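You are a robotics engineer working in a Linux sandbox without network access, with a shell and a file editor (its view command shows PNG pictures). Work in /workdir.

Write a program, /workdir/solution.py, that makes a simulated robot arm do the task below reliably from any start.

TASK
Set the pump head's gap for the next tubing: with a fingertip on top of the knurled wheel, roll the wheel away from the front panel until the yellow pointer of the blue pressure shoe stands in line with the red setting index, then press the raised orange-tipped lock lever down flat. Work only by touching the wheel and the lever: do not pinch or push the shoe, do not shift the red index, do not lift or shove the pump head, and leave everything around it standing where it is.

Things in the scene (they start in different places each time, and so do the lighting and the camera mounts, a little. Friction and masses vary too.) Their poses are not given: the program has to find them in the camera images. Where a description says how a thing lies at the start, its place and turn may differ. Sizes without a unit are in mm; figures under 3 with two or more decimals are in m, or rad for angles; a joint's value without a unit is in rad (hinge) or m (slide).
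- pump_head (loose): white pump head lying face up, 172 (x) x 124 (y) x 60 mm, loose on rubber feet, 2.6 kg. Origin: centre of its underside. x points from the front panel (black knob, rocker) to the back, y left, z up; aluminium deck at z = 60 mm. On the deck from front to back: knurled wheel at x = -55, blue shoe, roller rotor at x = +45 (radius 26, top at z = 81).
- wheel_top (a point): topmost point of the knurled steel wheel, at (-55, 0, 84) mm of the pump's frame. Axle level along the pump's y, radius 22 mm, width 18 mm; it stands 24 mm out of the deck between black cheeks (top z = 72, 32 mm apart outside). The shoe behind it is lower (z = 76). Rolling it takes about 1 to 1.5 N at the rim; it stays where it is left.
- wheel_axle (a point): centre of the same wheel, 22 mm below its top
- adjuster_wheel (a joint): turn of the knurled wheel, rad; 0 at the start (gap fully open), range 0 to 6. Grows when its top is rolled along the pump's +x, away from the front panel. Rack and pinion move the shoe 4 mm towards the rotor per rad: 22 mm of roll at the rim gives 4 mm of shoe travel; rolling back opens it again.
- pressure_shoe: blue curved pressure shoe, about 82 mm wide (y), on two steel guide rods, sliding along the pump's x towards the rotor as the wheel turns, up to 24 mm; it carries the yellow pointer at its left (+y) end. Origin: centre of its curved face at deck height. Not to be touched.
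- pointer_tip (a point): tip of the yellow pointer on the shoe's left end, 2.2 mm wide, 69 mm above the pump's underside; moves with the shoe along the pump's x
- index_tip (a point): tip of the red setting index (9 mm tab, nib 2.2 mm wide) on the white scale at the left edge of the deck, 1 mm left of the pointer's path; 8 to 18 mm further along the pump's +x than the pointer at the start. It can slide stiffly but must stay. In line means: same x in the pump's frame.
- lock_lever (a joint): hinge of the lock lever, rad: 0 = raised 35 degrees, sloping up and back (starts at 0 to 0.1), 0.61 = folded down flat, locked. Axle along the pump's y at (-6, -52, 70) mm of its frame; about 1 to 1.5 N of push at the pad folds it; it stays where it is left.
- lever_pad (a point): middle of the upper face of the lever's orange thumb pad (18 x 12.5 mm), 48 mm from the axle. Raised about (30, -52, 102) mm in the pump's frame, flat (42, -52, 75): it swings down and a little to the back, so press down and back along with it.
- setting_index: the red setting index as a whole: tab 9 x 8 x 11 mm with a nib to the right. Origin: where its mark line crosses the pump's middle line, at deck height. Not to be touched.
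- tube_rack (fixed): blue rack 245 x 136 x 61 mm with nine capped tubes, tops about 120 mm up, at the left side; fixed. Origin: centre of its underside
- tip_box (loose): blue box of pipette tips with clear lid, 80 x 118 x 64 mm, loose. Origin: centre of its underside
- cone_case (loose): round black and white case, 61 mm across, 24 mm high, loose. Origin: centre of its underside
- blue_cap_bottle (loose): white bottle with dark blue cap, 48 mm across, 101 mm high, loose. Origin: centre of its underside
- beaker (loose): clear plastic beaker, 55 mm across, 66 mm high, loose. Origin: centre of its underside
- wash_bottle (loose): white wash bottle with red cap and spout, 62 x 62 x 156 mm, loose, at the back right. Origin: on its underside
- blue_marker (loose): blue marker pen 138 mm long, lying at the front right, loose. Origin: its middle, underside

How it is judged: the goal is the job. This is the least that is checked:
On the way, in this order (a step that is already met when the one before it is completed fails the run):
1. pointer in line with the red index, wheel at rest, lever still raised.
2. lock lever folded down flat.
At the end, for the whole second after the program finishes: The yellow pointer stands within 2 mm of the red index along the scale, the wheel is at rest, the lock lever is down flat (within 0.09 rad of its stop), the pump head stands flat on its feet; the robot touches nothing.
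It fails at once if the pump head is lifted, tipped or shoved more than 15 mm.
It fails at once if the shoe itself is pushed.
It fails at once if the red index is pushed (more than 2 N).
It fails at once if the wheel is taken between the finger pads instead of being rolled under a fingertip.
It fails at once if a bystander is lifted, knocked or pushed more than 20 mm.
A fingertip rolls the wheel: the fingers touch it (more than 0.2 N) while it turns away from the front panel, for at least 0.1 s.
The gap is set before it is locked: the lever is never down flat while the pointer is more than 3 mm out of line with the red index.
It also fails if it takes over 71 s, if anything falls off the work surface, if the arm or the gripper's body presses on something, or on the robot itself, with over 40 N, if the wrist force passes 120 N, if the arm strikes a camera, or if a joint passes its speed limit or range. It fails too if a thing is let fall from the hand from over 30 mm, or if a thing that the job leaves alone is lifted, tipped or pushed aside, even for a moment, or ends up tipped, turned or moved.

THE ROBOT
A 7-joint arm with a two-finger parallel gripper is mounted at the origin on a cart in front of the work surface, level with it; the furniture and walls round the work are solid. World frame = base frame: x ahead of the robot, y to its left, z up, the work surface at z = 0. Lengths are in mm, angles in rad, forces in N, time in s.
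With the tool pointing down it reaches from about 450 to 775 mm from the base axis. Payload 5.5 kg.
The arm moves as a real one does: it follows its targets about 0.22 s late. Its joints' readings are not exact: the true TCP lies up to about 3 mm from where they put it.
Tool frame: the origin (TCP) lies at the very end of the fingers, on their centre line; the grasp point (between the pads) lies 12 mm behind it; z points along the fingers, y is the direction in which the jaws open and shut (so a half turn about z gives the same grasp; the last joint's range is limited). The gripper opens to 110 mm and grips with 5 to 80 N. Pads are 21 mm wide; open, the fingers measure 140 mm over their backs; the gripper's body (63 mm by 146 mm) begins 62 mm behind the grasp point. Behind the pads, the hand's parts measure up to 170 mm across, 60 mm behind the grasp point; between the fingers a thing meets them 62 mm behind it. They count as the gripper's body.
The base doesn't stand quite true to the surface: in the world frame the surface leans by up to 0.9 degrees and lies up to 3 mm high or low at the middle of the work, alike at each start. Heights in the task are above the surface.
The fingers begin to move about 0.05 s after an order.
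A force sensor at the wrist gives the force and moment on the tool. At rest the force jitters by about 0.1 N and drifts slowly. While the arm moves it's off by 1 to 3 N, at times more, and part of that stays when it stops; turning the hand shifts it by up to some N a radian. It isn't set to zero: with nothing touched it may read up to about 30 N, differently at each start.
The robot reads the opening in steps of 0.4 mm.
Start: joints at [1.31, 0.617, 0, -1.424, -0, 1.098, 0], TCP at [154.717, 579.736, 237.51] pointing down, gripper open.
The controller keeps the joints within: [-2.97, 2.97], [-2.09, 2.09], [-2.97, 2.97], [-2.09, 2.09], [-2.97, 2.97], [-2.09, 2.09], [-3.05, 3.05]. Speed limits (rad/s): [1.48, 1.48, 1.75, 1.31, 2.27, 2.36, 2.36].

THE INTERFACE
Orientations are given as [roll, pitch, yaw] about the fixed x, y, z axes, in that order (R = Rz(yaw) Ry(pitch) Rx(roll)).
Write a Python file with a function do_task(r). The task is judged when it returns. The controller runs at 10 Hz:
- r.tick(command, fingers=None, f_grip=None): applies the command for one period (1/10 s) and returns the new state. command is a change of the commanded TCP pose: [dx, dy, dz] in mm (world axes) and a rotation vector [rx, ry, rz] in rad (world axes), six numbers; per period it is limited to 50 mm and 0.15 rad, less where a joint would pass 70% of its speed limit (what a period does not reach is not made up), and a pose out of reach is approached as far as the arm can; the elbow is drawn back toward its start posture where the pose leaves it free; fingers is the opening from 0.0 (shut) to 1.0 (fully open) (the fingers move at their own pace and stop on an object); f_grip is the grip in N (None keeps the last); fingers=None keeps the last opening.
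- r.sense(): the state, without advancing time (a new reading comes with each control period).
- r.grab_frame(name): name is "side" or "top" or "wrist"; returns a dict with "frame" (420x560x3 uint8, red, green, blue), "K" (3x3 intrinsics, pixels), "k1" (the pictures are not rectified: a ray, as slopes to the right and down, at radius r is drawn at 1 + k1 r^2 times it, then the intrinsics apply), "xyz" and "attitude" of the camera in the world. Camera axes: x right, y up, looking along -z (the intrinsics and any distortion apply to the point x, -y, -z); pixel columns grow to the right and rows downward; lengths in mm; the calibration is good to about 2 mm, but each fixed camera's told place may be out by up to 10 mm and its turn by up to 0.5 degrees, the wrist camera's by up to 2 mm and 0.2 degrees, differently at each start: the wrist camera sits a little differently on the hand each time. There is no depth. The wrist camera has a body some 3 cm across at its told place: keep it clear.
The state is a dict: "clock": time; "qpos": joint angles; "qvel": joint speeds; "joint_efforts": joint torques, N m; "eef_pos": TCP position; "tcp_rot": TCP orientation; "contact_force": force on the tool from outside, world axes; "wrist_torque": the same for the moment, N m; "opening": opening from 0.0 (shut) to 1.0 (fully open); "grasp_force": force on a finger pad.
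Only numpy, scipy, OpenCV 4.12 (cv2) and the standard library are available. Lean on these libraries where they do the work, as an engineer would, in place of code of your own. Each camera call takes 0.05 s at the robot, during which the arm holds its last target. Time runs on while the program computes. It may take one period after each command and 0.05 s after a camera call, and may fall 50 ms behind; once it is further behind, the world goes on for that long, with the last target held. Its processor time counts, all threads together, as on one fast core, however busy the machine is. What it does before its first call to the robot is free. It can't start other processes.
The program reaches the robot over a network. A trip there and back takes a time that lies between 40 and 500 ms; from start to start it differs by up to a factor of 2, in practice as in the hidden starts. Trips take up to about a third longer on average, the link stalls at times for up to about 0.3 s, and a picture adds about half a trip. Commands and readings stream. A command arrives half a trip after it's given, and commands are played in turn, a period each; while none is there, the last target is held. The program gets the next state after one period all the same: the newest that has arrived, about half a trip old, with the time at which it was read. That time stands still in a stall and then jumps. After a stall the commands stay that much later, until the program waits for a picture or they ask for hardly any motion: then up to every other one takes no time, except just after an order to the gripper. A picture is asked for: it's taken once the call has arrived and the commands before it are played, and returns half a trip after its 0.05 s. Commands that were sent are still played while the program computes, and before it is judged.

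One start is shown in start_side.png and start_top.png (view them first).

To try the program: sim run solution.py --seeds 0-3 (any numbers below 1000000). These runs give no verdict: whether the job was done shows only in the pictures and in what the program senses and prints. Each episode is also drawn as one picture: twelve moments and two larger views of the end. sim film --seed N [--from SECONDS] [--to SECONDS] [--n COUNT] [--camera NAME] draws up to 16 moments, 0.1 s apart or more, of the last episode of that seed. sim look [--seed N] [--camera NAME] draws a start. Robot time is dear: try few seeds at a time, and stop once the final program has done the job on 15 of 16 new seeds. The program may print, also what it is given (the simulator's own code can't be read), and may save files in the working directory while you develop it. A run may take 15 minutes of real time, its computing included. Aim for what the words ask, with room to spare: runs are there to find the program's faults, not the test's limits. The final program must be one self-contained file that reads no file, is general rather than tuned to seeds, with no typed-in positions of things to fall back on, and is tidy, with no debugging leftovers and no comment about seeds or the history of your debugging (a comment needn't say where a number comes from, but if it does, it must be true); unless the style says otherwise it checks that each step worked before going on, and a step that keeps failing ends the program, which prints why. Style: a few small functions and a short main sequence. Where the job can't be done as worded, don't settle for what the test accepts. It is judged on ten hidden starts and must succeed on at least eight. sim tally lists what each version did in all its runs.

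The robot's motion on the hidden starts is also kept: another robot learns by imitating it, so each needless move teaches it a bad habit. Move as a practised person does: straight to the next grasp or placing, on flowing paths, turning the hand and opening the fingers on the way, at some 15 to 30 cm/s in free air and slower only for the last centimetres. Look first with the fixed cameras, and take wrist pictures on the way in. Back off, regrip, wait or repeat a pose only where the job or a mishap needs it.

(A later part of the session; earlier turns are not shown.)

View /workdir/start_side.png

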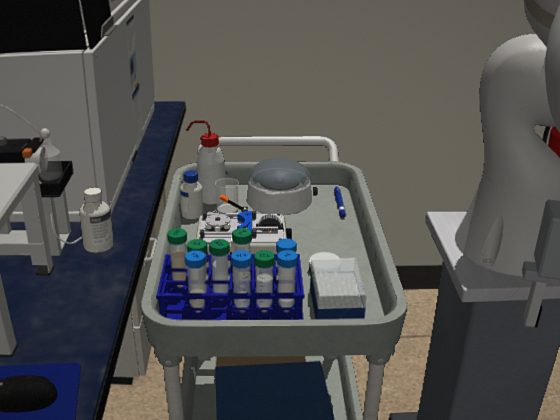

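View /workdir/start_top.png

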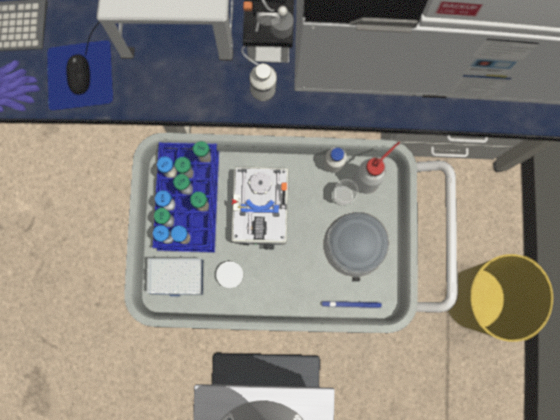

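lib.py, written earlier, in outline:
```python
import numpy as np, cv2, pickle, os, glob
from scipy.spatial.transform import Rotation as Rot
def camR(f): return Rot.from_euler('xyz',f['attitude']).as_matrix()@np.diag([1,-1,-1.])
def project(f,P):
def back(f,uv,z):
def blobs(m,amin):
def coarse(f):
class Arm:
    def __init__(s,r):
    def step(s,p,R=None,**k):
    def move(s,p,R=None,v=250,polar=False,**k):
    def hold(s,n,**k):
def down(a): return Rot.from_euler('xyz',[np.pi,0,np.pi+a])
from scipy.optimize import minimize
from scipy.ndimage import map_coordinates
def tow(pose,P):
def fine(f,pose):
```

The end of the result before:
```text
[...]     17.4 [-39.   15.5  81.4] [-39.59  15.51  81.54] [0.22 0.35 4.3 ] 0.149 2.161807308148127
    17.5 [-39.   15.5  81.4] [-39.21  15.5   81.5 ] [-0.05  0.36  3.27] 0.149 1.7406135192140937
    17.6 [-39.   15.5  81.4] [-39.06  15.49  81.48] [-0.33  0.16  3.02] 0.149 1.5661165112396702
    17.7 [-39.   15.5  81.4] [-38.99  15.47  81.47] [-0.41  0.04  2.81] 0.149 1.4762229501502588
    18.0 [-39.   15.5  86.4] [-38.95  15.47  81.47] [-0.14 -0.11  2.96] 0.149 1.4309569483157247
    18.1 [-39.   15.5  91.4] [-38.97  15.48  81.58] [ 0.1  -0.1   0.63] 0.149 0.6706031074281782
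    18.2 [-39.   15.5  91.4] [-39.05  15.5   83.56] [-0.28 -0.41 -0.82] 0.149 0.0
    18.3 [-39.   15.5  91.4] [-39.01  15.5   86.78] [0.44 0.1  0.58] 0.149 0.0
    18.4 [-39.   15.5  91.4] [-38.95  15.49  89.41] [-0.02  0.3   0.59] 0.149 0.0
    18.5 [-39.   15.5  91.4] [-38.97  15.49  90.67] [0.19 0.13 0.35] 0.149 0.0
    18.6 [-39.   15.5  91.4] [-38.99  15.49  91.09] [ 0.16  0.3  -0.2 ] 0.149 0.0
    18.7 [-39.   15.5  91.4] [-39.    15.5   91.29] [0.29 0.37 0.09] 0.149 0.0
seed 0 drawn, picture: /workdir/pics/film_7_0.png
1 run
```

```bash
cd /workdir; cat > an4.py <<'E'
from lib import *
np.set_printoptions(precision=3,suppress=True,linewidth=150)
rows=[]
for n in sorted(glob.glob('d/b_*')):
    fr,log,pose=pickle.load(open(n,'rb'))
    X,Y=np.meshgrid(np.arange(20,-20,-1/8),np.arange(68,38,-1/8),indexing='ij')
    ims=[]
    for f,s in fr[1:9]:
        p,q=fine(f,pose); print(p,q,Rot.from_euler('z',-p[3]).apply(f['xyz']-p[:3]))
        P=tow(pose,np.c_[X.ravel(),Y.ravel(),np.full(X.size,69)])
        uv=project(f,P).reshape(*X.shape,2).astype(np.float32)
        ims.append(cv2.remap(f['frame'],uv,None,cv2.INTER_CUBIC)[...,::-1])
    rows.append(np.hstack(ims))
cv2.imwrite('d/m.png',np.vstack(rows))
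E
python3 an4.py
```

View /workdir/d/m.png

```text
[488.012 -24.289  -0.551   0.273] 0.8871594380076596 [ 23.645  35.578 318.378]
[488.93  -24.653  -0.971   0.283] 0.5206388679465405 [ 89.612  59.322 288.585]
[489.154 -24.759   1.741   0.273] 0.856188325410589 [ 49.94  -28.562 285.522]
[487.354 -25.047  -2.101   0.276] 0.6885057595963752 [ -1.838  86.018 301.792]
[488.655 -23.382   0.83    0.286] 0.37349122100855736 [-23.378  13.019 270.54 ]
[489.062 -24.633   0.552   0.281] 0.842960904633054 [ 40.566  28.196 235.901]
[488.97  -24.927   0.635   0.282] 0.8150225623756094 [ 41.534  28.569 216.411]
[489.064 -24.644  -2.189   0.267] 0.5515559548807344 [ 56.915  29.044 219.232]
[562.497  -5.925   1.891   0.103] 0.9141684264456383 [ 38.844  30.839 315.921]
[563.037  -5.779   0.844   0.102] 0.5143636385682367 [ 89.188  59.549 289.237]
[563.171  -7.107   3.654   0.105] 0.884745528784219 [ 50.326 -28.175 286.047]
[561.458  -6.453  -1.773   0.112] 0.5560657446493191 [-17.344  69.996 301.429]
[562.223  -7.174   0.77    0.104] 0.6238349891712792 [ 15.587  37.03  234.656]
[561.739  -7.128  -0.116   0.11 ] 0.5761189564214264 [ 16.934  36.467 221.721]
[562.887  -7.155   1.79    0.105] 0.8931926106356816 [ 31.375  36.638 219.389]
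[562.546  -7.218   1.453   0.103] 0.9017464156487505 [ 31.619  36.748 229.602]
```

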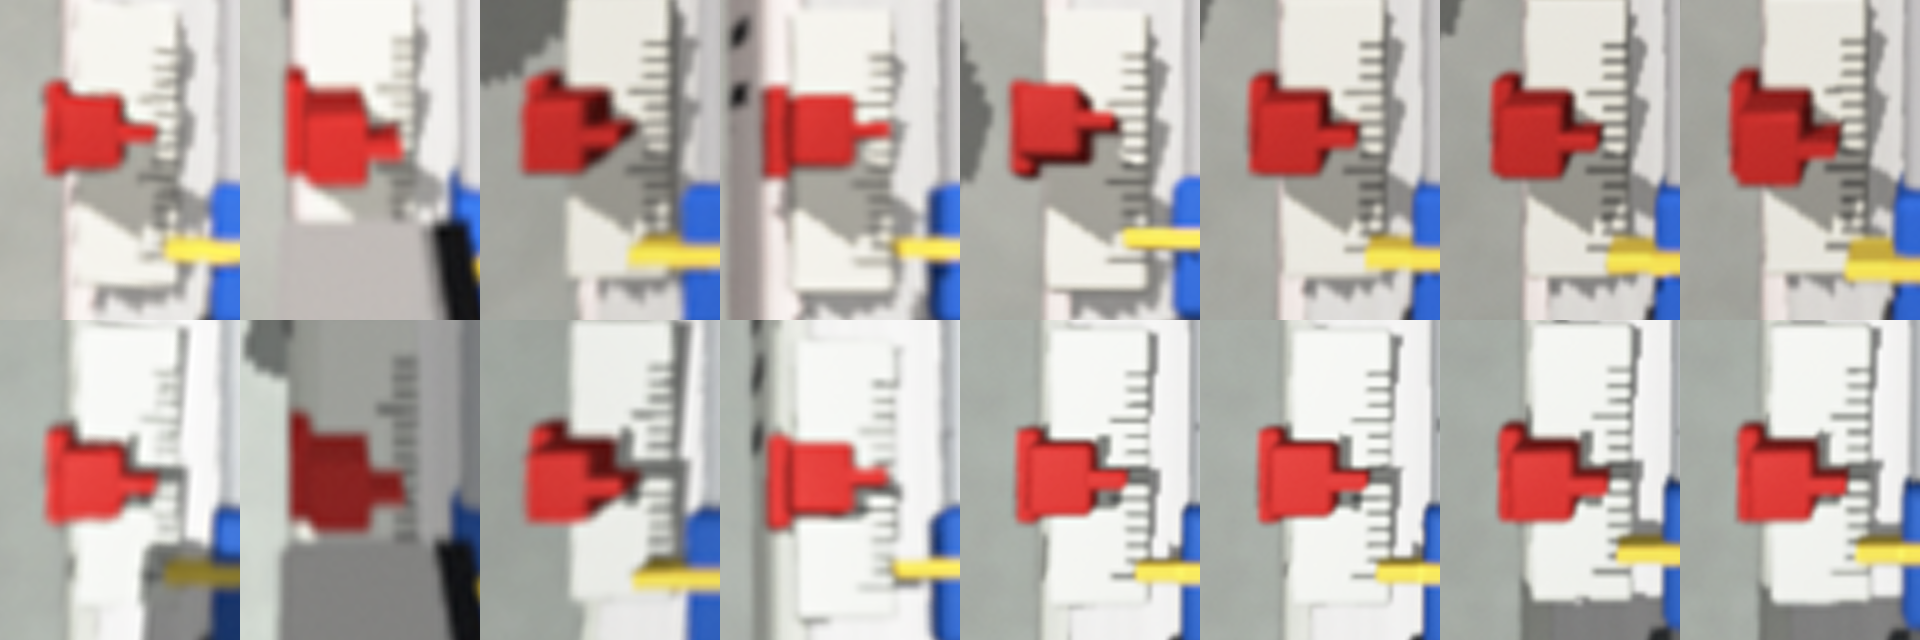

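```bash
cd /workdir; cat > an5.py <<'E'
from lib import *
np.set_printoptions(precision=2,suppress=True,linewidth=150)
def mark(f,pose,k,z,ys):
    h,sa,v=cv2.split(cv2.cvtColor(f['frame'],cv2.COLOR_RGB2HSV))
    m={'r':((h<6)|(h>172))&(sa>110)&(v>40),'y':(h>19)&(h<35)&(sa>110)&(v>50)}[k]
    P=Rot.from_euler('z',-pose[3]).apply(back(f,np.argwhere(m)[:,::-1],pose[2]+z)-pose[:3])
    P=P[(abs(P[:,0])<22)&(P[:,1]>ys[0])&(P[:,1]<ys[1])]
    return P[:,0].mean() if len(P)>5 else np.nan
for n in sorted(glob.glob('d/b_*')):
    fr,log,pose=pickle.load(open(n,'rb'))
    fs=[f for f,s in fr[1:]]
    if '574' in n: fs=fs[:5]
    print('camx',np.array([Rot.from_euler('z',-pose[3]).apply(f['xyz']-pose[:3])[0] for f in fs]))
    for k,ys,zs in (('r',(45,70),(63,65,67,69)),('y',(42,56),(69,71,73,75)),('y',(28,56),(71,73,75))):
        for z in zs: print(k,ys,z,np.array([mark(f,pose,k,z,ys) for f in fs]))
E
python3 an5.py
```

```text
camx [ 23.65  89.78  50.92  -2.95 -22.68  41.26  42.01  58.    58.01]
r (45, 70) 63 [3.25 0.74 2.99 3.59 5.14 2.56 2.16 1.23 1.4 ]
r (45, 70) 65 [3.41 1.53 3.42 3.53 4.87 3.   2.68 1.96 2.09]
r (45, 70) 67 [3.57 2.33 3.85 3.48 4.6  3.45 3.19 2.69 2.78]
r (45, 70) 69 [3.72 3.12 4.27 3.42 4.34 3.89 3.71 3.43 3.47]
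y (42, 56) 69 [-11.02    nan -11.24 -10.98  -9.81 -11.52 -11.88 -12.36 -12.32]
y (42, 56) 71 [-10.75    nan -10.61 -11.    -9.89 -10.89 -11.14 -11.38 -11.44]
y (42, 56) 73 [-10.47    nan  -9.97 -10.97 -10.06 -10.26 -10.42 -10.43 -10.61]
y (42, 56) 75 [-10.19    nan  -9.34 -10.9  -10.14  -9.64  -9.72  -9.5   -9.68]
y (28, 56) 71 [-11.06 -12.67 -11.13 -11.09  -9.98 -11.42 -11.64 -12.08 -12.03]
y (28, 56) 73 [-10.78 -11.73 -10.56 -11.02 -10.1  -10.78 -10.91 -11.13 -11.13]
y (28, 56) 75 [-10.5  -10.78  -9.99 -10.95 -10.23 -10.15 -10.18 -10.17 -10.24]
camx [ 38.84  89.81  50.93 -19.03  15.16]
r (45, 70) 63 [-0.73 -2.39 -0.96  0.63 -0.06]
r (45, 70) 65 [-0.42 -1.57 -0.5   0.46  0.12]
r (45, 70) 67 [-0.11 -0.75 -0.03  0.29  0.29]
r (45, 70) 69 [0.2  0.06 0.43 0.12 0.47]
y (42, 56) 69 [-11.47    nan -11.76 -11.15 -11.38]
y (42, 56) 71 [-11.06    nan -11.15 -11.22 -11.06]
y (42, 56) 73 [-10.65    nan -10.55 -11.23 -10.74]
y (42, 56) 75 [-10.24    nan -10.   -11.3  -10.42]
y (28, 56) 71 [-11.37 -12.49 -11.46 -11.15 -11.2 ]
y (28, 56) 73 [-10.96 -11.55 -10.88 -11.22 -10.87]
y (28, 56) 75 [-10.55 -10.61 -10.31 -11.29 -10.55]
```

```bash
cd /workdir; cat > solution.py <<'E'
"""Set the pump head's gap with one fingertip on the wheel, then press the lock lever flat.

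Lengths are in mm. A pump pose is [x, y, z, yaw] in the world; the pump's parts are given in its own frame.
"""
import itertools

import cv2
import numpy as np
from scipy.interpolate import BPoly
from scipy.ndimage import map_coordinates
from scipy.optimize import minimize
from scipy.spatial.transform import Rotation, Slerp

# The pump head.
AXLE = np.array([-55.0, 0.0, 62.0])
WHEEL_RADIUS = 22.0
ROLL_PER_GAP = 22.0 / 4.0
LEVER_FLAT = np.array([43.0, -53.0, 75.0])
COLOURED_PARTS = {"blue": (-10, -1, 74), "orange": (32, -52, 100), "red": (3, 57, 68)}
DARK_DISCS = [((x, y, 60.5), 3.2) for x in (74, -74) for y in (50.5, -50.5)] + [((45, 0, 83), 4.7)]  # screws, hub
HUES = {"red": (0, 6), "orange": (12, 6), "yellow": (27, 7), "blue": (109, 5)}  # middle, half width

# The hand and its strokes.
ROLL_OPENING = 0.2      # keeps the left finger well clear of the wheel
FINGER_OFFSET = 16.0    # from the TCP to the line on which the right fingertip meets the wheel
MAX_STROKE = 25.0       # the fingertip's flat, plus a little of each edge
MAX_STROKES = 9
LIFT = 4.0
ROLL_FORCE = 10.0       # N
STIFFNESS = 22.0        # N per mm commanded into a rigid part
GAP_TOLERANCE = 0.6
NEAREST_WRIST = 430.0   # from the base axis, with a margin to the elbow's limit
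HAND_LENGTH = 280.0     # from the wrist to the TCP


class StepFailed(Exception):
    pass


def to_world(pose, points):
    return Rotation.from_euler("z", pose[3]).apply(points) + pose[:3]


def to_pump(pose, points):
    return Rotation.from_euler("z", -pose[3]).apply(points - pose[:3])


# ---------------------------------------------------------------- seeing

def camera_axes(shot):
    return Rotation.from_euler("xyz", shot["attitude"]).as_matrix() @ np.diag([1.0, -1.0, -1.0])


def project(shot, points):
    """World points to pixels (column, row)."""
    local = (points - shot["xyz"]) @ camera_axes(shot)
    slope = local[..., :2] / local[..., 2:]
    slope = slope * (1 + shot["k1"] * np.sum(slope ** 2, axis=-1, keepdims=True))
    return slope * np.diag(shot["K"])[:2] + shot["K"][:2, 2]


def back_project(shot, pixels, z):
    """Pixels (column, row) to world points at height z."""
    if len(pixels) == 0:
        return np.empty((0, 3))
    slope = cv2.undistortPoints(np.array(pixels, float)[:, None], shot["K"], np.array([shot["k1"], 0, 0, 0]))[:, 0]
    rays = np.c_[slope, np.ones(len(slope))] @ camera_axes(shot).T
    return shot["xyz"] + rays * (z - shot["xyz"][2]) / rays[:, 2:]


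def colour_mask(shot, colour):
    """Picks by hue and saturation, which hold in the hand's shadow."""
    hue, saturation, value = cv2.split(cv2.cvtColor(shot["frame"], cv2.COLOR_RGB2HSV).astype(np.int16))
    middle, half_width = HUES[colour]
    floor = 140 if colour == "orange" else 105
    return (np.abs((hue - middle + 90) % 180 - 90) <= half_width) & (saturation > floor) & (value > 40)


def find_pump(shot):
    """Rough pose from the top view: the blobs that lie like shoe, lever pad and index."""
    blobs = []
    for (colour, part), least_area in zip(COLOURED_PARTS.items(), (80, 10, 4)):
        _, _, stats, centres = cv2.connectedComponentsWithStats(colour_mask(shot, colour).astype(np.uint8))
        found = back_project(shot, centres[1:][stats[1:, cv2.CC_STAT_AREA] >= least_area], part[2])
        blobs.append(found[:, 0] + 1j * found[:, 1])
    seen = np.array(list(itertools.product(*blobs))).reshape(-1, 3)
    model = np.array([complex(x, y) for x, y, _ in COLOURED_PARTS.values()])
    yaw = np.angle(seen @ (model - model.mean()).conj())
    origins = seen - np.exp(1j * yaw)[:, None] * model
    misfit = origins.std(axis=1)
    if not np.any(misfit < 9):
        raise StepFailed("the pump head is not to be seen in the top view")
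    best = misfit.argmin()
    origin = origins[best].mean()
    return np.array([origin.real, origin.imag, 0.0, yaw[best]])


def refine_pump(shot, rough):
    """Exact pose from a wrist view: fits the rims of the deck's dark screws and the rotor's hub."""
    brightness = np.log(cv2.GaussianBlur(shot["frame"].mean(axis=2), (0, 0), 0.6) + 5)
    angles = np.linspace(0, 2 * np.pi, 12, endpoint=False)
    ring = np.c_[np.cos(angles), np.sin(angles), np.zeros(12)]
    rims = np.concatenate([centre + ring * (radius + side) for side in (1.3, -1.3) for centre, radius in DARK_DISCS])

    def contrast(pose, shifts=np.zeros((1, 4))):
        pixels = project(shot, to_world(pose, rims) + shifts[:, None, :3])
        values = map_coordinates(brightness, [pixels[..., 1], pixels[..., 0]], order=1, mode="nearest")
        outside, inside = np.split(values, 2, axis=1)
        return np.tanh((outside - inside) / 0.4).mean(axis=1)

    shifts = np.mgrid[-24:25:2, -24:25:2, 0:1, 0:1].reshape(4, -1).T
    turned = rough + np.outer(np.arange(-0.12, 0.13, 0.02), [0, 0, 0, 1])
    scores = np.array([contrast(pose, shifts) for pose in turned])
    turn, shift = np.unravel_index(scores.argmax(), scores.shape)
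    simplex = turned[turn] + shifts[shift] + np.r_[np.zeros((1, 4)), np.diag([1, 1, 3, 0.01])]
    fit = minimize(lambda pose: -contrast(pose)[0], simplex[0], method="Nelder-Mead",
                   options={"initial_simplex": simplex, "xatol": 0.02, "fatol": 1e-4})
    if -fit.fun < 0.55 or abs(fit.x[2]) > 10:
        raise StepFailed("the wrist view does not match the pump head's deck")
    return fit.x


def read_gap(shot, pose):
    """How far the index lies ahead of the pointer along the pump's x."""
    marks = []
    for colour, height, y_min, y_max in (("red", 68.5, 45, 70), ("yellow", 73.0, 42, 56)):
        pixels = np.argwhere(colour_mask(shot, colour))[:, ::-1]
        x, y, _ = to_pump(pose, back_project(shot, pixels, pose[2] + height)).T
        x = x[(np.abs(x) < 22) & (y > y_min) & (y < y_max)]
        if len(x) < 8:
            raise StepFailed(f"the {colour} mark on the scale is not to be seen")
        marks.append(x.mean())
    return marks[0] - marks[1]


# ---------------------------------------------------------------- moving

class Arm:
    """Keeps the commanded pose and the forces felt so far."""

    def __init__(self, robot):
        self.robot = robot
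        self.state = robot.sense()
        self.position = np.array(self.state["eef_pos"], float)
        self.rotation = Rotation.from_euler("xyz", self.state["tcp_rot"])
        self.forces = [self.state["contact_force"][2]]

    def step(self, position, rotation=None, fingers=None):
        rotation = self.rotation if rotation is None else rotation
        command = np.r_[position - self.position, (rotation * self.rotation.inv()).as_rotvec()]
        self.state = self.robot.tick(command, fingers=fingers)
        self.position, self.rotation = position, rotation
        self.forces.append(self.state["contact_force"][2])

    def glide(self, points, speed, rotation=None, fingers=None):
        """Eases along the Bezier curve with these control points, at about `speed` mm/s at its fastest."""
        curve = BPoly(np.array([self.position, *points])[:, None], [0, 1])
        turn = Slerp([0, 1], Rotation.concatenate([self.rotation, self.rotation if rotation is None else rotation]))
        u = np.linspace(0, 1, 100)
        arc = np.r_[0, np.cumsum(np.linalg.norm(np.diff(curve(u), axis=0), axis=1))]
        t = np.linspace(0, 1, max(2, int(np.ceil(15 * arc[-1] / speed))) + 1)[1:]
        for share in np.interp(arc[-1] * t * t * (3 - 2 * t), arc, u):
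            self.step(curve(share), turn(share), fingers)

    def free_force(self):
        return np.median(self.forces[-5:])

    def feel_down(self, depth, what):
        """Creeps down until something resists, and returns where the TCP met it."""
        free, floor = self.free_force(), self.position[2] - depth
        for _ in range(80):
            force, sensed = self.forces[-1] - free, self.state["eef_pos"]
            if force > 3.5:
                return np.r_[self.position[:2], sensed[2] + force / (2 * STIFFNESS)]
            if sensed[2] < floor:
                break
            # Staying close to the last reading bounds the force when the link is slow or stalls.
            z = min(self.position[2], max(self.position[2] - 0.4, sensed[2] - 1.2))
            self.step(np.r_[self.position[:2], z])
        raise StepFailed(f"the fingertip did not meet {what}")


# ---------------------------------------------------------------- the job

def hand_axes(pose):
    """Forward, left and up of the hand: along the pump, leaning a little if the wheel is close to the base."""
    nearest = np.hypot(*to_world(pose, AXLE + [-MAX_STROKE / 2, FINGER_OFFSET, 0])[:2])
    lean = np.clip((NEAREST_WRIST - nearest) / HAND_LENGTH, 0, 0.15)
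    return Rotation.from_euler("ZY", [pose[3], lean])


def pointing_down(axes):
    """Tool orientation for these hand axes, with the wrist camera ahead of the fingers."""
    return axes * Rotation.from_euler("y", np.pi)


def fly_over(arm, pose):
    """Swings round the base to above the wheel, narrowing the fingers on the way."""
    goal = to_world(pose, [-45, FINGER_OFFSET, 175])
    bend = (arm.position + goal) / 2 * [1.5, 1.5, 1.05]
    arm.glide([bend, goal], 300, pointing_down(hand_axes(pose)), ROLL_OPENING)


def next_stroke(gap):
    """Length of each of the fewest equal strokes that close the gap."""
    roll = gap * ROLL_PER_GAP
    return roll / np.ceil(abs(roll) / MAX_STROKE)


def set_gap(arm, pose, gap):
    """Rolls the wheel stroke by stroke, reading the scale after each. Returns the pose with its height as felt."""
    axes = hand_axes(pose)
    forward, _, up = axes.as_matrix().T
    top = to_world(pose, AXLE) + axes.apply([0, FINGER_OFFSET, WHEEL_RADIUS])
    stroke = next_stroke(gap)
    start = top - forward * min(stroke / 2, 9)  # the first touch is made with the fingertip's flat
    arm.glide([start + 30 * up, start + LIFT * up], 150, pointing_down(axes))
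    free = arm.free_force()
    error = up * ((arm.feel_down(LIFT + 6, "the wheel") - top) @ up)
    pose, top = pose + np.r_[error, 0], top + error
    press, slips = ROLL_FORCE / STIFFNESS, 0
    arm.step(start + error - press * up)
    for _ in range(MAX_STROKES):
        begun = len(arm.forces)
        arm.glide([arm.position + stroke * forward], 45)
        arm.step(arm.position)
        force = np.median(arm.forces[begun + 2:]) - free
        arm.glide([arm.position + (press + LIFT) * up], 25)
        before, gap = gap, read_gap(arm.robot.grab_frame("wrist"), pose)
        print(f"rolled {stroke:.1f} mm at {force:.0f} N: gap {before:.2f} -> {gap:.2f} mm")
        if abs(gap) <= GAP_TOLERANCE:
            return pose
        slips += (before - gap) * ROLL_PER_GAP / stroke < 0.3
        if slips == 3:
            raise StepFailed("the wheel does not turn under the fingertip")
        press += np.clip(0.7 * (ROLL_FORCE - force) / STIFFNESS, -0.3, 0.3)
        stroke = next_stroke(gap)
        start = top - forward * stroke / 2
        arm.glide([start + LIFT * up, start + LIFT * up, start - press * up], 65)
        arm.step(arm.position)
    raise StepFailed(f"the pointer is still {gap:.1f} mm from the index")


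def lock_lever(arm, pose):
    """Arches over to the lever with closing fingers, follows its pad down to the stop and lifts off."""
    arch = to_world(pose, [[-42, FINGER_OFFSET, 128], [24, -53, 140], [32, -53, 113]])
    arm.glide(arch, 200, pointing_down(Rotation.from_euler("z", pose[3])), fingers=0.0)
    arm.glide(to_world(pose, [LEVER_FLAT + [-1, 0, 20], LEVER_FLAT + [0, 0, 3]]), 60)
    height = to_pump(pose, arm.feel_down(7, "the lever's stop"))[2] - LEVER_FLAT[2]
    arm.glide([arm.position + [0, 0, 50]], 150)
    if height > 3:
        raise StepFailed(f"the lever stuck {height:.1f} mm above flat")
    print(f"lever on its stop, {height:+.1f} mm from the expected height")


def do_task(r):
    arm = Arm(r)
    try:
        rough = find_pump(r.grab_frame("top"))
        fly_over(arm, rough)
        shot = r.grab_frame("wrist")
        pose = refine_pump(shot, rough)
        pose = set_gap(arm, pose, read_gap(shot, pose))
        lock_lever(arm, pose)
    except StepFailed as failure:
        print("stopped:", failure)
        if arm.position[2] < 125:
            arm.glide([arm.position + [0, 0, 40]], 100)
E
cat > dbg.py <<'E'

import pickle as _pk
class _R:
    def __init__(s,r): s.r=r; s.log=[]; s.fr=[]
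    def sense(s): return s.r.sense()
    def tick(s,c,**k):
        st=s.r.tick(c,**k); s.log.append((np.array(c),st)); return st
    def grab_frame(s,n):
        f=s.r.grab_frame(n); s.fr.append((f,s.r.sense(),len(s.log))); return f
_do=do_task; _rp=refine_pump; _sg=set_gap; _P={}
def refine_pump(shot,rough):
    p=_rp(shot,rough); _P['rough']=rough; _P['pose']=p; print('rough',rough.round(2),'fine',p.round(3)); return p
def set_gap(arm,pose,gap):
    p=_sg(arm,pose,gap); _P['felt']=p; print('felt dz %.2f'%(p-pose)[2], 't',arm.state['clock']); return p
def do_task(r):
    R=_R(r); s0=r.sense(); _do(R)
    _pk.dump((R.fr,R.log,_P,s0),open('/workdir/d/c_%.0f_%.0f.pkl'%tuple(_P['pose'][:2]),'wb'))
E
cat > an6.py <<'E'
import solution as S, cv2, pickle, glob, numpy as np, time
f=pickle.load(open('d/s0_863.pkl','rb'))['top']
for i in [1]+list(range(3,15)):
    f['frame']=cv2.imread(f'pics/look_{i}.png')[...,::-1].copy(); t=time.time(); print(S.find_pump(f).round(2),time.time()-t)
for n in glob.glob('d/a_*'):
    fr,_=pickle.load(open(n,'rb')); p=S.find_pump(fr[0][0]); t=time.time(); q=S.refine_pump(fr[1][0],p); print(p.round(2),q.round(2),time.time()-t,[S.read_gap(f,q).round(2) for f,s in fr[1:5]])
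E
python3 an6.py; cat solution.py dbg.py > t.py; sim run t.py --seeds 0,11
```

```text
[5.4528e+02 3.3020e+01 0.0000e+00 2.2000e-01] 0.01573634147644043
[5.5071e+02 1.9510e+01 0.0000e+00 3.5000e-01] 0.009931325912475586
[ 5.4201e+02  5.6100e+00  0.0000e+00 -9.0000e-02] 0.008957147598266602
[ 5.2148e+02 -1.3300e+01  0.0000e+00  1.3000e-01] 0.007909774780273438
[ 5.4713e+02 -1.3280e+01  0.0000e+00 -1.0000e-02] 0.007769346237182617
[ 5.854e+02  7.758e+01  0.000e+00 -1.000e-02] 0.007533550262451172
[5.4062e+02 2.1100e+00 0.0000e+00 2.2000e-01] 0.007897377014160156
[5.5693e+02 3.1400e+00 0.0000e+00 1.6000e-01] 0.007603883743286133
[5.6156e+02 4.9150e+01 0.0000e+00 4.0000e-02] 0.007685184478759766
[ 4.8443e+02 -1.5130e+01  0.0000e+00  2.7000e-01] 0.007737874984741211
[ 5.3232e+02  2.0660e+01  0.0000e+00 -9.0000e-02] 0.007556438446044922
[ 5.8889e+02 -1.8120e+01  0.0000e+00  1.5000e-01] 0.00719141960144043
[ 5.149e+02 -4.340e+00  0.000e+00  1.700e-01] 0.007691860198974609
[ 5.6874e+02 -8.1200e+00  0.0000e+00  1.2000e-01] [ 5.6234e+02 -5.8300e+00  1.7800e+00  1.0000e-01] 0.11069297790527344 [np.float64(10.83), np.float64(11.28), np.float64(11.0), np.float64(10.93)]
[5.306e+02 3.670e+00 0.000e+00 3.400e-01] [5.2955e+02 1.3240e+01 2.3800e+00 3.3000e-01] 0.10704326629638672 [np.float64(14.59), np.float64(14.5), np.float64(14.47), np.float64(14.5)]
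[ 4.780e+02 -2.542e+01  0.000e+00  2.700e-01] [ 4.883e+02 -2.413e+01 -4.000e-02  2.700e-01] 0.10717439651489258 [np.float64(14.16), np.float64(14.27), np.float64(14.36), np.float64(14.31)]
seed 0: ran (19.03 s, 0.12 s of it while the program computed)
  peaks (forces smoothed over 0.04 s; joint_speed as a share of its limit): {'wrist_N': 17.47, 'joint_speed': 0.36}
  printed:
    rough [ 5.6874e+02 -8.1200e+00  0.0000e+00  1.2000e-01] fine [ 5.62059e+02 -5.95700e+00  6.31000e-01  1.05000e-01]
    rolled 20.3 mm at 13 N: gap 11.09 -> 7.22 mm
    rolled 19.8 mm at 10 N: gap 7.22 -> 4.02 mm
    rolled 22.1 mm at 11 N: gap 4.02 -> 0.02 mm
    felt dz -0.70 t 12.7667
    lever on its stop, -0.7 mm from the expected height
seed 11: ran (19.92 s, 0.1 s of it while the program computed)
  peaks (forces smoothed over 0.04 s; joint_speed as a share of its limit): {'wrist_N': 18.53, 'joint_speed': 0.34}
  printed:
    rough [ 4.780e+02 -2.542e+01  0.000e+00  2.700e-01] fine [ 4.88002e+02 -2.49010e+01 -9.11000e-01  2.73000e-01]
    rolled 19.2 mm at 15 N: gap 13.99 -> 10.50 mm
    rolled 19.3 mm at 10 N: gap 10.50 -> 7.40 mm
    rolled 20.3 mm at 11 N: gap 7.40 -> 3.88 mm
    rolled 21.3 mm at 11 N: gap 3.88 -> -0.05 mm
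    felt dz 0.75 t 13.9583
    lever on its stop, -0.6 mm from the expected height
seed 0 drawn, picture: /workdir/pics/film_9_0.png
seed 11 drawn, picture: /workdir/pics/film_9_11.png
2 run
```

View /workdir/pics/film_9_11.png

```bash
cd /workdir; cat > an7.py <<'E'
import solution as S, pickle, sys, numpy as np
from scipy.spatial.transform import Rotation as R
np.set_printoptions(precision=1,suppress=True,linewidth=150)
fr,log,P,s0=pickle.load(open(sys.argv[1],'rb')); pose=P['felt']
c=s0['eef_pos'].copy(); F0=log[30][1]['contact_force']; pics=[k for _,_,k in fr]
for i,(d,s) in enumerate(log):
    c=c+d[:3]
    if i>30: print('%.1f'%s['clock'],S.to_pump(pose,c),S.to_pump(pose,s['eef_pos']),R.from_euler('z',-pose[3]).apply(s['contact_force']-F0),'%.2f %.2f'%(s['opening'],s['qpos'][3]),'PIC' if i+1 in pics else '')
E
python3 an7.py d/c_488_-25.pkl; sim film --seed 11 --from 14 --to 19.9 --n 12 --camera wrist
```

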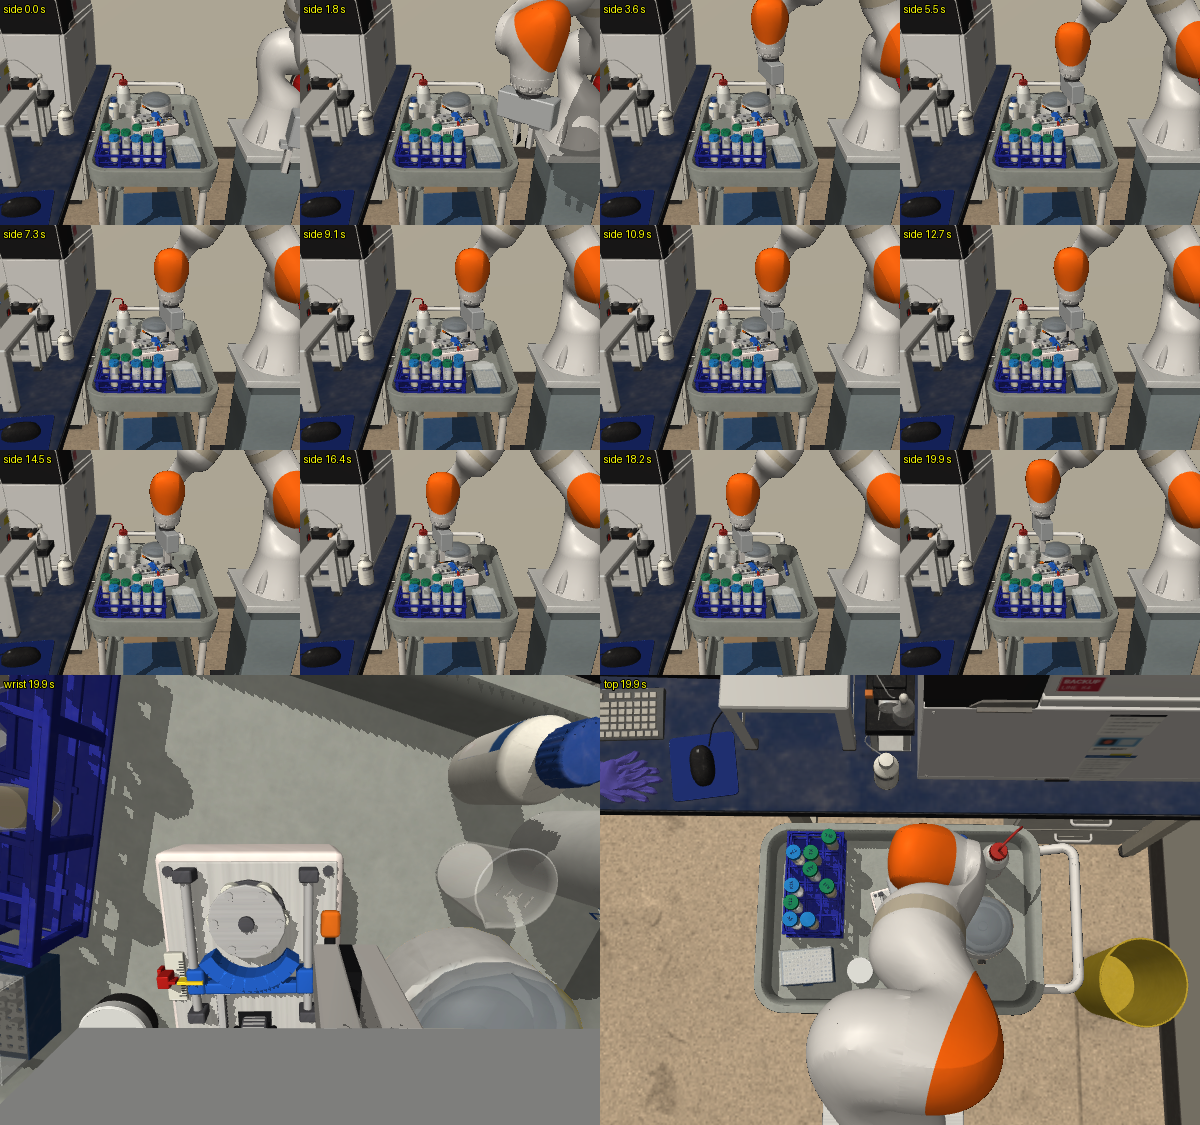

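```text
3.3 [-48.1  41.1 177.4] [-36.   85.8 181.8] [ 0.6  0.8 -0.3] 0.20 -1.94 
3.4 [-50.9  31.3 176.5] [-40.2  69.3 180.2] [0.9 0.6 0.6] 0.20 -1.94 
3.5 [-53.   24.1 175.7] [-44.1  54.9 178.8] [-0.3 -0.2  1.2] 0.20 -1.95 
3.6 [-54.4  19.7 175.3] [-47.4  42.8 177.6] [0.2 1.7 0.4] 0.20 -1.95 
3.7 [-54.8  18.1 175.2] [-50.3  33.1 176.7] [-0.5  1.6  0.4] 0.20 -1.95 PIC
4.1 [-55.2  18.  172.2] [-54.6  18.8 175.2] [-0.5  1.4  0.4] 0.20 -1.95 
4.2 [-56.1  17.8 164.1] [-54.7  18.4 175. ] [-0.2  1.7  0.8] 0.20 -1.95 
4.3 [-57.4  17.4 152.5] [-54.9  18.2 173.5] [0.  1.2 0.6] 0.20 -1.95 
4.4 [-58.9  17.  138.7] [-55.5  17.9 168.8] [0.3 1.6 1.1] 0.20 -1.96 
4.5 [-60.4  16.6 124.2] [-56.3  17.6 160.5] [-0.1  1.9  0.7] 0.20 -1.96 
4.6 [-61.6  16.3 110.3] [-57.4  17.3 149.4] [-0.9  1.9  0.3] 0.20 -1.98 
4.7 [-62.5  16.1  98.7] [-58.7  16.9 136.4] [-0.5  1.7  0.4] 0.20 -1.99 
4.8 [-62.9  16.   90.6] [-60.   16.6 122.9] [-0.5  1.6 -0. ] 0.20 -2.00 
4.9 [-63.1  16.   87.6] [-61.2  16.3 110.3] [-0.5  1.6 -0.7] 0.20 -2.01 
5.0 [-63.1  16.   87.6] [-62.1  16.1 100. ] [-0.7  0.5 -0.7] 0.20 -2.02 
5.1 [-63.1  16.   87.6] [-62.7  16.   92.9] [-0.5  2.2  0.1] 0.20 -2.02 
5.2 [-63.1  16.   87.6] [-63.   16.   89.9] [-0.4  1.6 -0.5] 0.20 -2.03 
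5.3 [-63.1  16.   87.6] [-63.   16.   88.5] [-0.5  1.7  0.1] 0.20 -2.03 
5.4 [-63.1  16.   87.3] [-63.1  16.   87.9] [-0.3  1.6  0.3] 0.20 -2.03 
5.5 [-63.1  16.   86.9] [-63.1  16.   87.7] [-0.2  1.6  0.5] 0.20 -2.03 
5.6 [-63.1  16.   86.5] [-63.1  16.   87.5] [-0.2  1.6  0.2] 0.20 -2.03 
5.7 [-63.1  16.   86.3] [-63.1  16.   87.2] [-0.4  1.4  0.2] 0.20 -2.03 
5.8 [-63.1  16.   86. ] [-63.1  16.   86.9] [-0.3  1.4  0.4] 0.20 -2.03 
5.9 [-63.1  16.   85.7] [-63.1  16.   86.6] [-0.1  1.3  0.3] 0.20 -2.03 
6.0 [-63.1  16.   85.4] [-63.1  16.   86.3] [-0.2  1.3  0.2] 0.20 -2.03 
6.1 [-63.1  16.   85.1] [-63.1  16.   86. ] [-0.3  1.4  0.5] 0.20 -2.03 
6.2 [-63.1  16.   84.8] [-63.1  16.   85.7] [-0.3  1.5  0.5] 0.20 -2.03 
6.3 [-63.1  16.   84.5] [-63.1  16.   85.3] [-0.2  1.3  0.3] 0.20 -2.03 
6.4 [-63.1  16.   84.1] [-63.1  16.   85.1] [-0.1  1.7  0.3] 0.20 -2.03 
6.5 [-63.1  16.   83.9] [-63.1  16.   84.8] [-0.2  1.6  0.4] 0.20 -2.03 
6.6 [-63.1  16.   83.6] [-63.1  16.   84.5] [-0.3  1.8  0.5] 0.20 -2.03 
6.7 [-63.1  16.   83.3] [-63.   16.   84.2] [-1.1  1.8  5.6] 0.20 -2.03 
6.8 [-63.2  16.   83.9] [-63.  16.  84.] [-2.   2.8 12.8] 0.20 -2.03 
6.9 [-62.1  16.   83.8] [-62.9  15.9  83.9] [-2.   2.4 19.4] 0.20 -2.03 
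7.0 [-59.4  16.   83.7] [-62.9  15.9  83.9] [-2.2  2.4 16.5] 0.20 -2.03 
7.1 [-55.6  16.   83.6] [-62.4  16.   84. ] [-2.   3.  14.7] 0.20 -2.03 
7.2 [-51.5  16.   83.4] [-61.  16.  84.] [-1.8  3.2 15.5] 0.20 -2.02 
7.3 [-47.8  16.   83.3] [-58.3  16.   83.9] [-1.8  3.5 15.2] 0.20 -2.01 
7.4 [-45.   16.   83.2] [-55.   16.   83.8] [-1.6  4.  15.2] 0.20 -2.01 
7.5 [-44.   16.   83.2] [-51.3  16.   83.7] [-1.6  3.7 15.4] 0.20 -2.00 
7.6 [-44.   16.   83.2] [-48.   16.   83.6] [-1.1  3.6 15.4] 0.20 -1.99 
7.7 [-43.9  16.   84.3] [-45.7  16.   83.5] [-0.7  3.8 15.6] 0.20 -1.98 
7.8 [-43.8  16.   86.4] [-44.6  16.   83.5] [-0.8  3.3 13.5] 0.20 -1.98 
7.9 [-43.8  16.   87.6] [-44.2  16.   83.8] [-1.   1.9  0.3] 0.20 -1.98 PIC
8.2 [-45.5  16.   87.7] [-43.8  16.   86.9] [-0.3  1.5  0.3] 0.20 -1.97 
8.3 [-49.6  16.   87.8] [-43.9  16.   87.3] [0.1 1.4 0.2] 0.20 -1.97 
8.4 [-55.1  16.   88. ] [-44.7  16.   87.5] [-0.   1.3  0.4] 0.20 -1.98 
8.5 [-60.5  16.   87.8] [-47.1  16.   87.7] [0.5 1.3 0.1] 0.20 -1.98 
8.6 [-63.7  16.   85.7] [-51.1  16.   87.8] [-0.4  1.6  0.1] 0.20 -1.99 
8.7 [-63.8  16.   84. ] [-55.8  16.   87.7] [-0.2  1.8  0.7] 0.20 -2.01 
8.8 [-63.8  16.   84. ] [-59.8  16.   86.8] [-0.8  1.4  0.7] 0.20 -2.02 
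8.9 [-62.7  16.   84. ] [-62.1  16.   85.5] [-0.7  1.4  0.4] 0.20 -2.02 
9.0 [-60.   16.   83.9] [-63.1  16.   84.7] [-0.6  1.3  0.3] 0.20 -2.03 
9.1 [-56.2  16.   83.8] [-63.   16.   84.3] [-1.9  1.6  4.1] 0.20 -2.03 
9.2 [-52.1  16.   83.6] [-61.6  16.   84.2] [-1.7  2.   9.6] 0.20 -2.02 
9.3 [-48.4  16.   83.5] [-59.   16.   84.1] [-1.4  2.9 10.5] 0.20 -2.02 
9.4 [-45.6  16.   83.4] [-55.6  16.   83.9] [-1.4  3.8 11.1] 0.20 -2.01 
9.5 [-44.6  16.   83.3] [-52.   16.   83.8] [-1.   3.9 11.4] 0.20 -2.00 
9.6 [-44.6  16.   83.3] [-48.7  16.   83.7] [-1.2  3.4 12.1] 0.20 -1.99 
9.7 [-44.5  16.   84.4] [-46.4  16.   83.6] [-1.   3.2 12.1] 0.20 -1.98 
9.8 [-44.5  16.   86.5] [-45.2  16.   83.6] [-0.9  3.  10.6] 0.20 -1.98 
9.9 [-44.4  16.   87.6] [-44.9  16.   83.9] [-0.7  1.6  0.2] 0.20 -1.98 PIC
10.2 [-46.1  16.   87.7] [-44.4  16.   87. ] [-0.3  1.7  0.9] 0.20 -1.98 
10.3 [-50.2  16.   87.8] [-44.5  16.   87.4] [0.1 1.4 0.5] 0.20 -1.98 
10.4 [-55.6  16.   88. ] [-45.3  16.   87.6] [0.2 1.8 0.2] 0.20 -1.98 
10.5 [-61.   16.   87.8] [-47.5  16.   87.7] [0.5 1.9 0.2] 0.20 -1.98 
10.6 [-64.2  16.   85.7] [-51.3  16.   87.8] [ 0.2  1.5 -0.1] 0.20 -2.00 
10.7 [-64.4  16.   84.1] [-56.   16.   87.8] [-0.1  1.9  1.1] 0.20 -2.01 
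10.8 [-64.4  16.   84.1] [-60.1  16.   86.9] [-1.1  1.5  0.1] 0.20 -2.02 
10.9 [-63.2  16.   84. ] [-62.6  16.   85.6] [-0.6  1.6  0.3] 0.20 -2.03 
11.0 [-60.3  16.   83.9] [-63.6  16.   84.7] [-0.3  1.4  0.2] 0.20 -2.03 
11.1 [-56.4  16.   83.8] [-63.6  16.   84.3] [-1.8  1.3  3. ] 0.20 -2.03 
11.2 [-52.   16.   83.6] [-62.1  16.   84.2] [-2.1  2.6  8.8] 0.20 -2.02 
11.3 [-48.1  16.   83.5] [-59.3  16.   84.1] [-1.3  2.7 10.8] 0.20 -2.02 
11.4 [-45.2  16.   83.4] [-55.7  16.   84. ] [-1.5  3.7 12. ] 0.20 -2.01 
11.5 [-44.   16.   83.3] [-51.9  16.   83.8] [-1.3  3.9 12. ] 0.20 -2.00 
11.6 [-44.   16.   83.3] [-48.4  16.   83.7] [-0.9  3.7 11.9] 0.20 -1.99 
11.7 [-44.   16.   84.4] [-46.   16.   83.6] [-0.6  3.8 12. ] 0.20 -1.98 
11.8 [-43.9  16.   86.5] [-44.8  16.   83.6] [-0.6  3.6 10.8] 0.20 -1.98 
11.9 [-43.9  16.   87.6] [-44.4  16.   83.9] [-0.3  1.4  0.2] 0.20 -1.98 PIC
12.2 [-45.6  16.   87.7] [-43.9  16.   87. ] [-0.1  1.6  0.8] 0.20 -1.97 
12.3 [-49.9  16.   87.8] [-44.   16.   87.4] [0.1 1.7 0.5] 0.20 -1.97 
12.4 [-55.6  16.   88. ] [-44.8  16.   87.5] [0.1 1.6 0.5] 0.20 -1.98 
12.5 [-61.2  16.   87.9] [-47.3  16.   87.7] [0.2 1.9 0.4] 0.20 -1.98 
12.6 [-64.7  16.   85.9] [-51.1  16.   87.8] [-0.3  1.5  0.4] 0.20 -1.99 
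12.7 [-64.8  16.   84.1] [-56.   16.   87.8] [-0.6  1.9  0.1] 0.20 -2.01 
12.8 [-64.8  16.   84.1] [-60.3  16.   87. ] [-0.7  1.7  0.2] 0.20 -2.02 
12.9 [-63.9  16.   84.1] [-62.9  16.   85.7] [-0.6  1.8  0.3] 0.20 -2.03 
13.0 [-61.5  16.   84. ] [-64.   16.   84.8] [-0.4  1.7  0.2] 0.20 -2.03 
13.1 [-58.1  16.   83.9] [-64.1  16.   84.4] [-1.2  1.8  1.5] 0.20 -2.03 
13.2 [-54.2  16.   83.7] [-63.   16.   84.2] [-2.1  2.6  7.3] 0.20 -2.03 
13.3 [-50.3  16.   83.6] [-60.4  16.   84.1] [-1.8  3.3 11.1] 0.20 -2.02 
13.4 [-46.9  16.   83.5] [-57.5  16.   84. ] [-1.2  3.8 11. ] 0.20 -2.01 
13.5 [-44.5  16.   83.4] [-53.9  16.   83.9] [-1.3  3.9 11.4] 0.20 -2.00 
13.6 [-43.5  16.   83.3] [-50.3  16.   83.8] [-1.5  3.5 12.1] 0.20 -1.99 
13.7 [-43.5  16.   83.3] [-47.1  16.   83.7] [-1.2  3.6 11.8] 0.20 -1.98 
13.8 [-43.5  16.   84.4] [-45.2  16.   83.6] [-0.9  3.9 12. ] 0.20 -1.98 
13.9 [-43.4  16.   86.5] [-44.1  16.   83.6] [-0.8  3.3  9.7] 0.20 -1.98 
14.0 [-43.4  16.   87.6] [-43.8  16.   83.9] [-0.1  1.7 -0.2] 0.20 -1.97 PIC
14.2 [-43.1  15.8  91.1] [-43.4  16.   86.9] [-0.2  1.7  0.5] 0.20 -1.97 
14.3 [-40.7  13.6 100. ] [-43.4  16.   87.5] [-0.3  1.6 -0.2] 0.08 -1.97 
14.4 [-34.    7.1 110.4] [-43.2  15.8  89.5] [-0.8  1.9 -0.8] 0.01 -1.97 
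14.5 [-23.6  -3.3 119. ] [-41.8  14.6  94.6] [-1.   1.5 -0.3] 0.00 -1.97 
14.6 [-11.  -15.7 124.7] [-37.8  10.9 102.3] [-0.8  2.6  0.3] 0.00 -1.96 
14.7 [  2.2 -28.5 127.3] [-30.5   3.9 110.7] [-1.3  3.4 -0.1] 0.00 -1.93 
14.8 [ 14.7 -40.1 126.7] [-20.4  -5.9 117.9] [-0.4  3.3  0.7] 0.00 -1.89 
14.9 [ 24.9 -48.8 122.6] [ -8.6 -17.3 122.9] [0.4 2.  1.4] 0.00 -1.85 
15.0 [ 30.7 -52.6 116.2] [  3.6 -29.  125.1] [0.1 1.3 1.3] 0.00 -1.81 
15.1 [ 32. -53. 113.] [ 15.6 -40.  123.9] [0.2 0.6 1.7] 0.00 -1.76 
15.2 [ 32.5 -53.  112.1] [ 23.2 -46.4 120.5] [0.3 1.  0.2] 0.00 -1.74 
15.3 [ 33.8 -53.  109.6] [ 28.2 -50.3 116.7] [ 0.5  1.2 -0.5] 0.00 -1.72 
15.4 [ 35.6 -53.  105.9] [ 30.7 -51.9 114. ] [-0.4  1.2  0.1] 0.00 -1.71 
15.5 [ 37.6 -53.  101.3] [ 32.4 -52.6 111.7] [-0.2  1.5  0.4] 0.00 -1.71 
15.6 [ 39.5 -53.   96.1] [ 34.1 -52.9 108.7] [0.4 1.6 0.9] 0.00 -1.70 
15.7 [ 41.  -53.   90.8] [ 35.9 -53.  105. ] [-0.2  1.4  2.2] 0.00 -1.70 
15.8 [ 42.1 -53.   85.9] [ 38.  -53.  100.8] [1.5 1.6 3.2] 0.00 -1.69 
15.9 [ 42.7 -53.   81.8] [ 39.6 -53.   96. ] [1.5 1.7 2. ] 0.00 -1.69 
16.0 [ 42.9 -53.   79. ] [ 40.9 -53.   91. ] [1.6 2.  2. ] 0.00 -1.69 
16.1 [ 43. -53.  78.] [ 41.9 -53.   86.4] [0.8 1.4 1.2] 0.00 -1.68 
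16.2 [ 43. -53.  78.] [ 42.5 -53.   82.7] [0.8 1.3 0.8] 0.00 -1.68 
16.3 [ 43. -53.  78.] [ 42.8 -53.   80.2] [0.9 1.6 1.2] 0.00 -1.68 
16.4 [ 43. -53.  78.] [ 43.  -53.   78.9] [0.2 1.8 1.3] 0.00 -1.68 
16.5 [ 43.  -53.   77.7] [ 43.  -53.   78.4] [0.4 1.6 1.2] 0.00 -1.68 
16.6 [ 43.  -53.   77.3] [ 43.1 -53.   78.2] [0.5 1.9 1.2] 0.00 -1.68 
16.7 [ 43. -53.  77.] [ 43.1 -53.   78. ] [0.4 1.8 1.2] 0.00 -1.68 
16.8 [ 43.  -53.   76.8] [ 43.1 -53.   77.7] [0.4 1.8 1.2] 0.00 -1.68 
16.9 [ 43.  -53.   76.5] [ 43.1 -53.   77.3] [0.5 1.7 1.1] 0.00 -1.68 
17.0 [ 43.  -53.   76.1] [ 43.1 -53.   77.1] [0.2 1.6 1.1] 0.00 -1.68 
17.1 [ 43.  -53.   75.9] [ 43.1 -53.   76.8] [0.5 1.6 1. ] 0.00 -1.68 
17.2 [ 43.  -53.   75.6] [ 43.1 -53.   76.5] [0.2 1.5 1.2] 0.00 -1.68 
17.3 [ 43.  -53.   75.3] [ 43.1 -53.   76.2] [0.3 1.7 1.1] 0.00 -1.68 
17.4 [ 43. -53.  75.] [ 43.1 -53.   75.9] [0.3 1.6 1.2] 0.00 -1.68 
17.5 [ 43.  -53.   74.7] [ 43.1 -53.   75.6] [0.6 1.7 1. ] 0.00 -1.68 
17.6 [ 43.  -53.   74.4] [ 43.1 -53.   75.3] [0.5 1.4 1.1] 0.00 -1.68 
17.7 [ 43.  -53.   74.1] [ 43.1 -53.   75. ] [0.5 1.4 1. ] 0.00 -1.68 
17.8 [ 43.  -53.   73.8] [ 43.1 -53.   74.8] [0.6 1.6 1.2] 0.00 -1.68 
17.9 [ 43.  -53.   73.6] [ 43.1 -53.   74.5] [0.2 1.7 4.3] 0.00 -1.68 
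18.0 [ 43.  -53.   73.3] [ 43.2 -53.   74.3] [-0.5  1.9  7.9] 0.00 -1.68 
18.1 [ 43.  -53.   78.5] [ 43.2 -53.1  74.1] [-1.3  2.2 11.4] 0.00 -1.68 
18.2 [ 43.  -53.   90.9] [ 43.2 -53.   74.1] [-1.3  2.5  9.7] 0.00 -1.68 
18.3 [ 43.  -53.  105.7] [ 43. -53.  76.] [-0.4  1.6 -1.2] 0.00 -1.68 
18.4 [ 43.  -53.  118.1] [ 42.9 -53.   82.6] [-0.8  1.1 -1.5] 0.00 -1.68 
18.5 [ 43.  -53.  123.3] [ 43.  -53.   93.4] [-0.1  0.9 -0.1] 0.00 -1.68 
picture: /workdir/pics/part_0_11.png
```

View /workdir/pics/part_0_11.png

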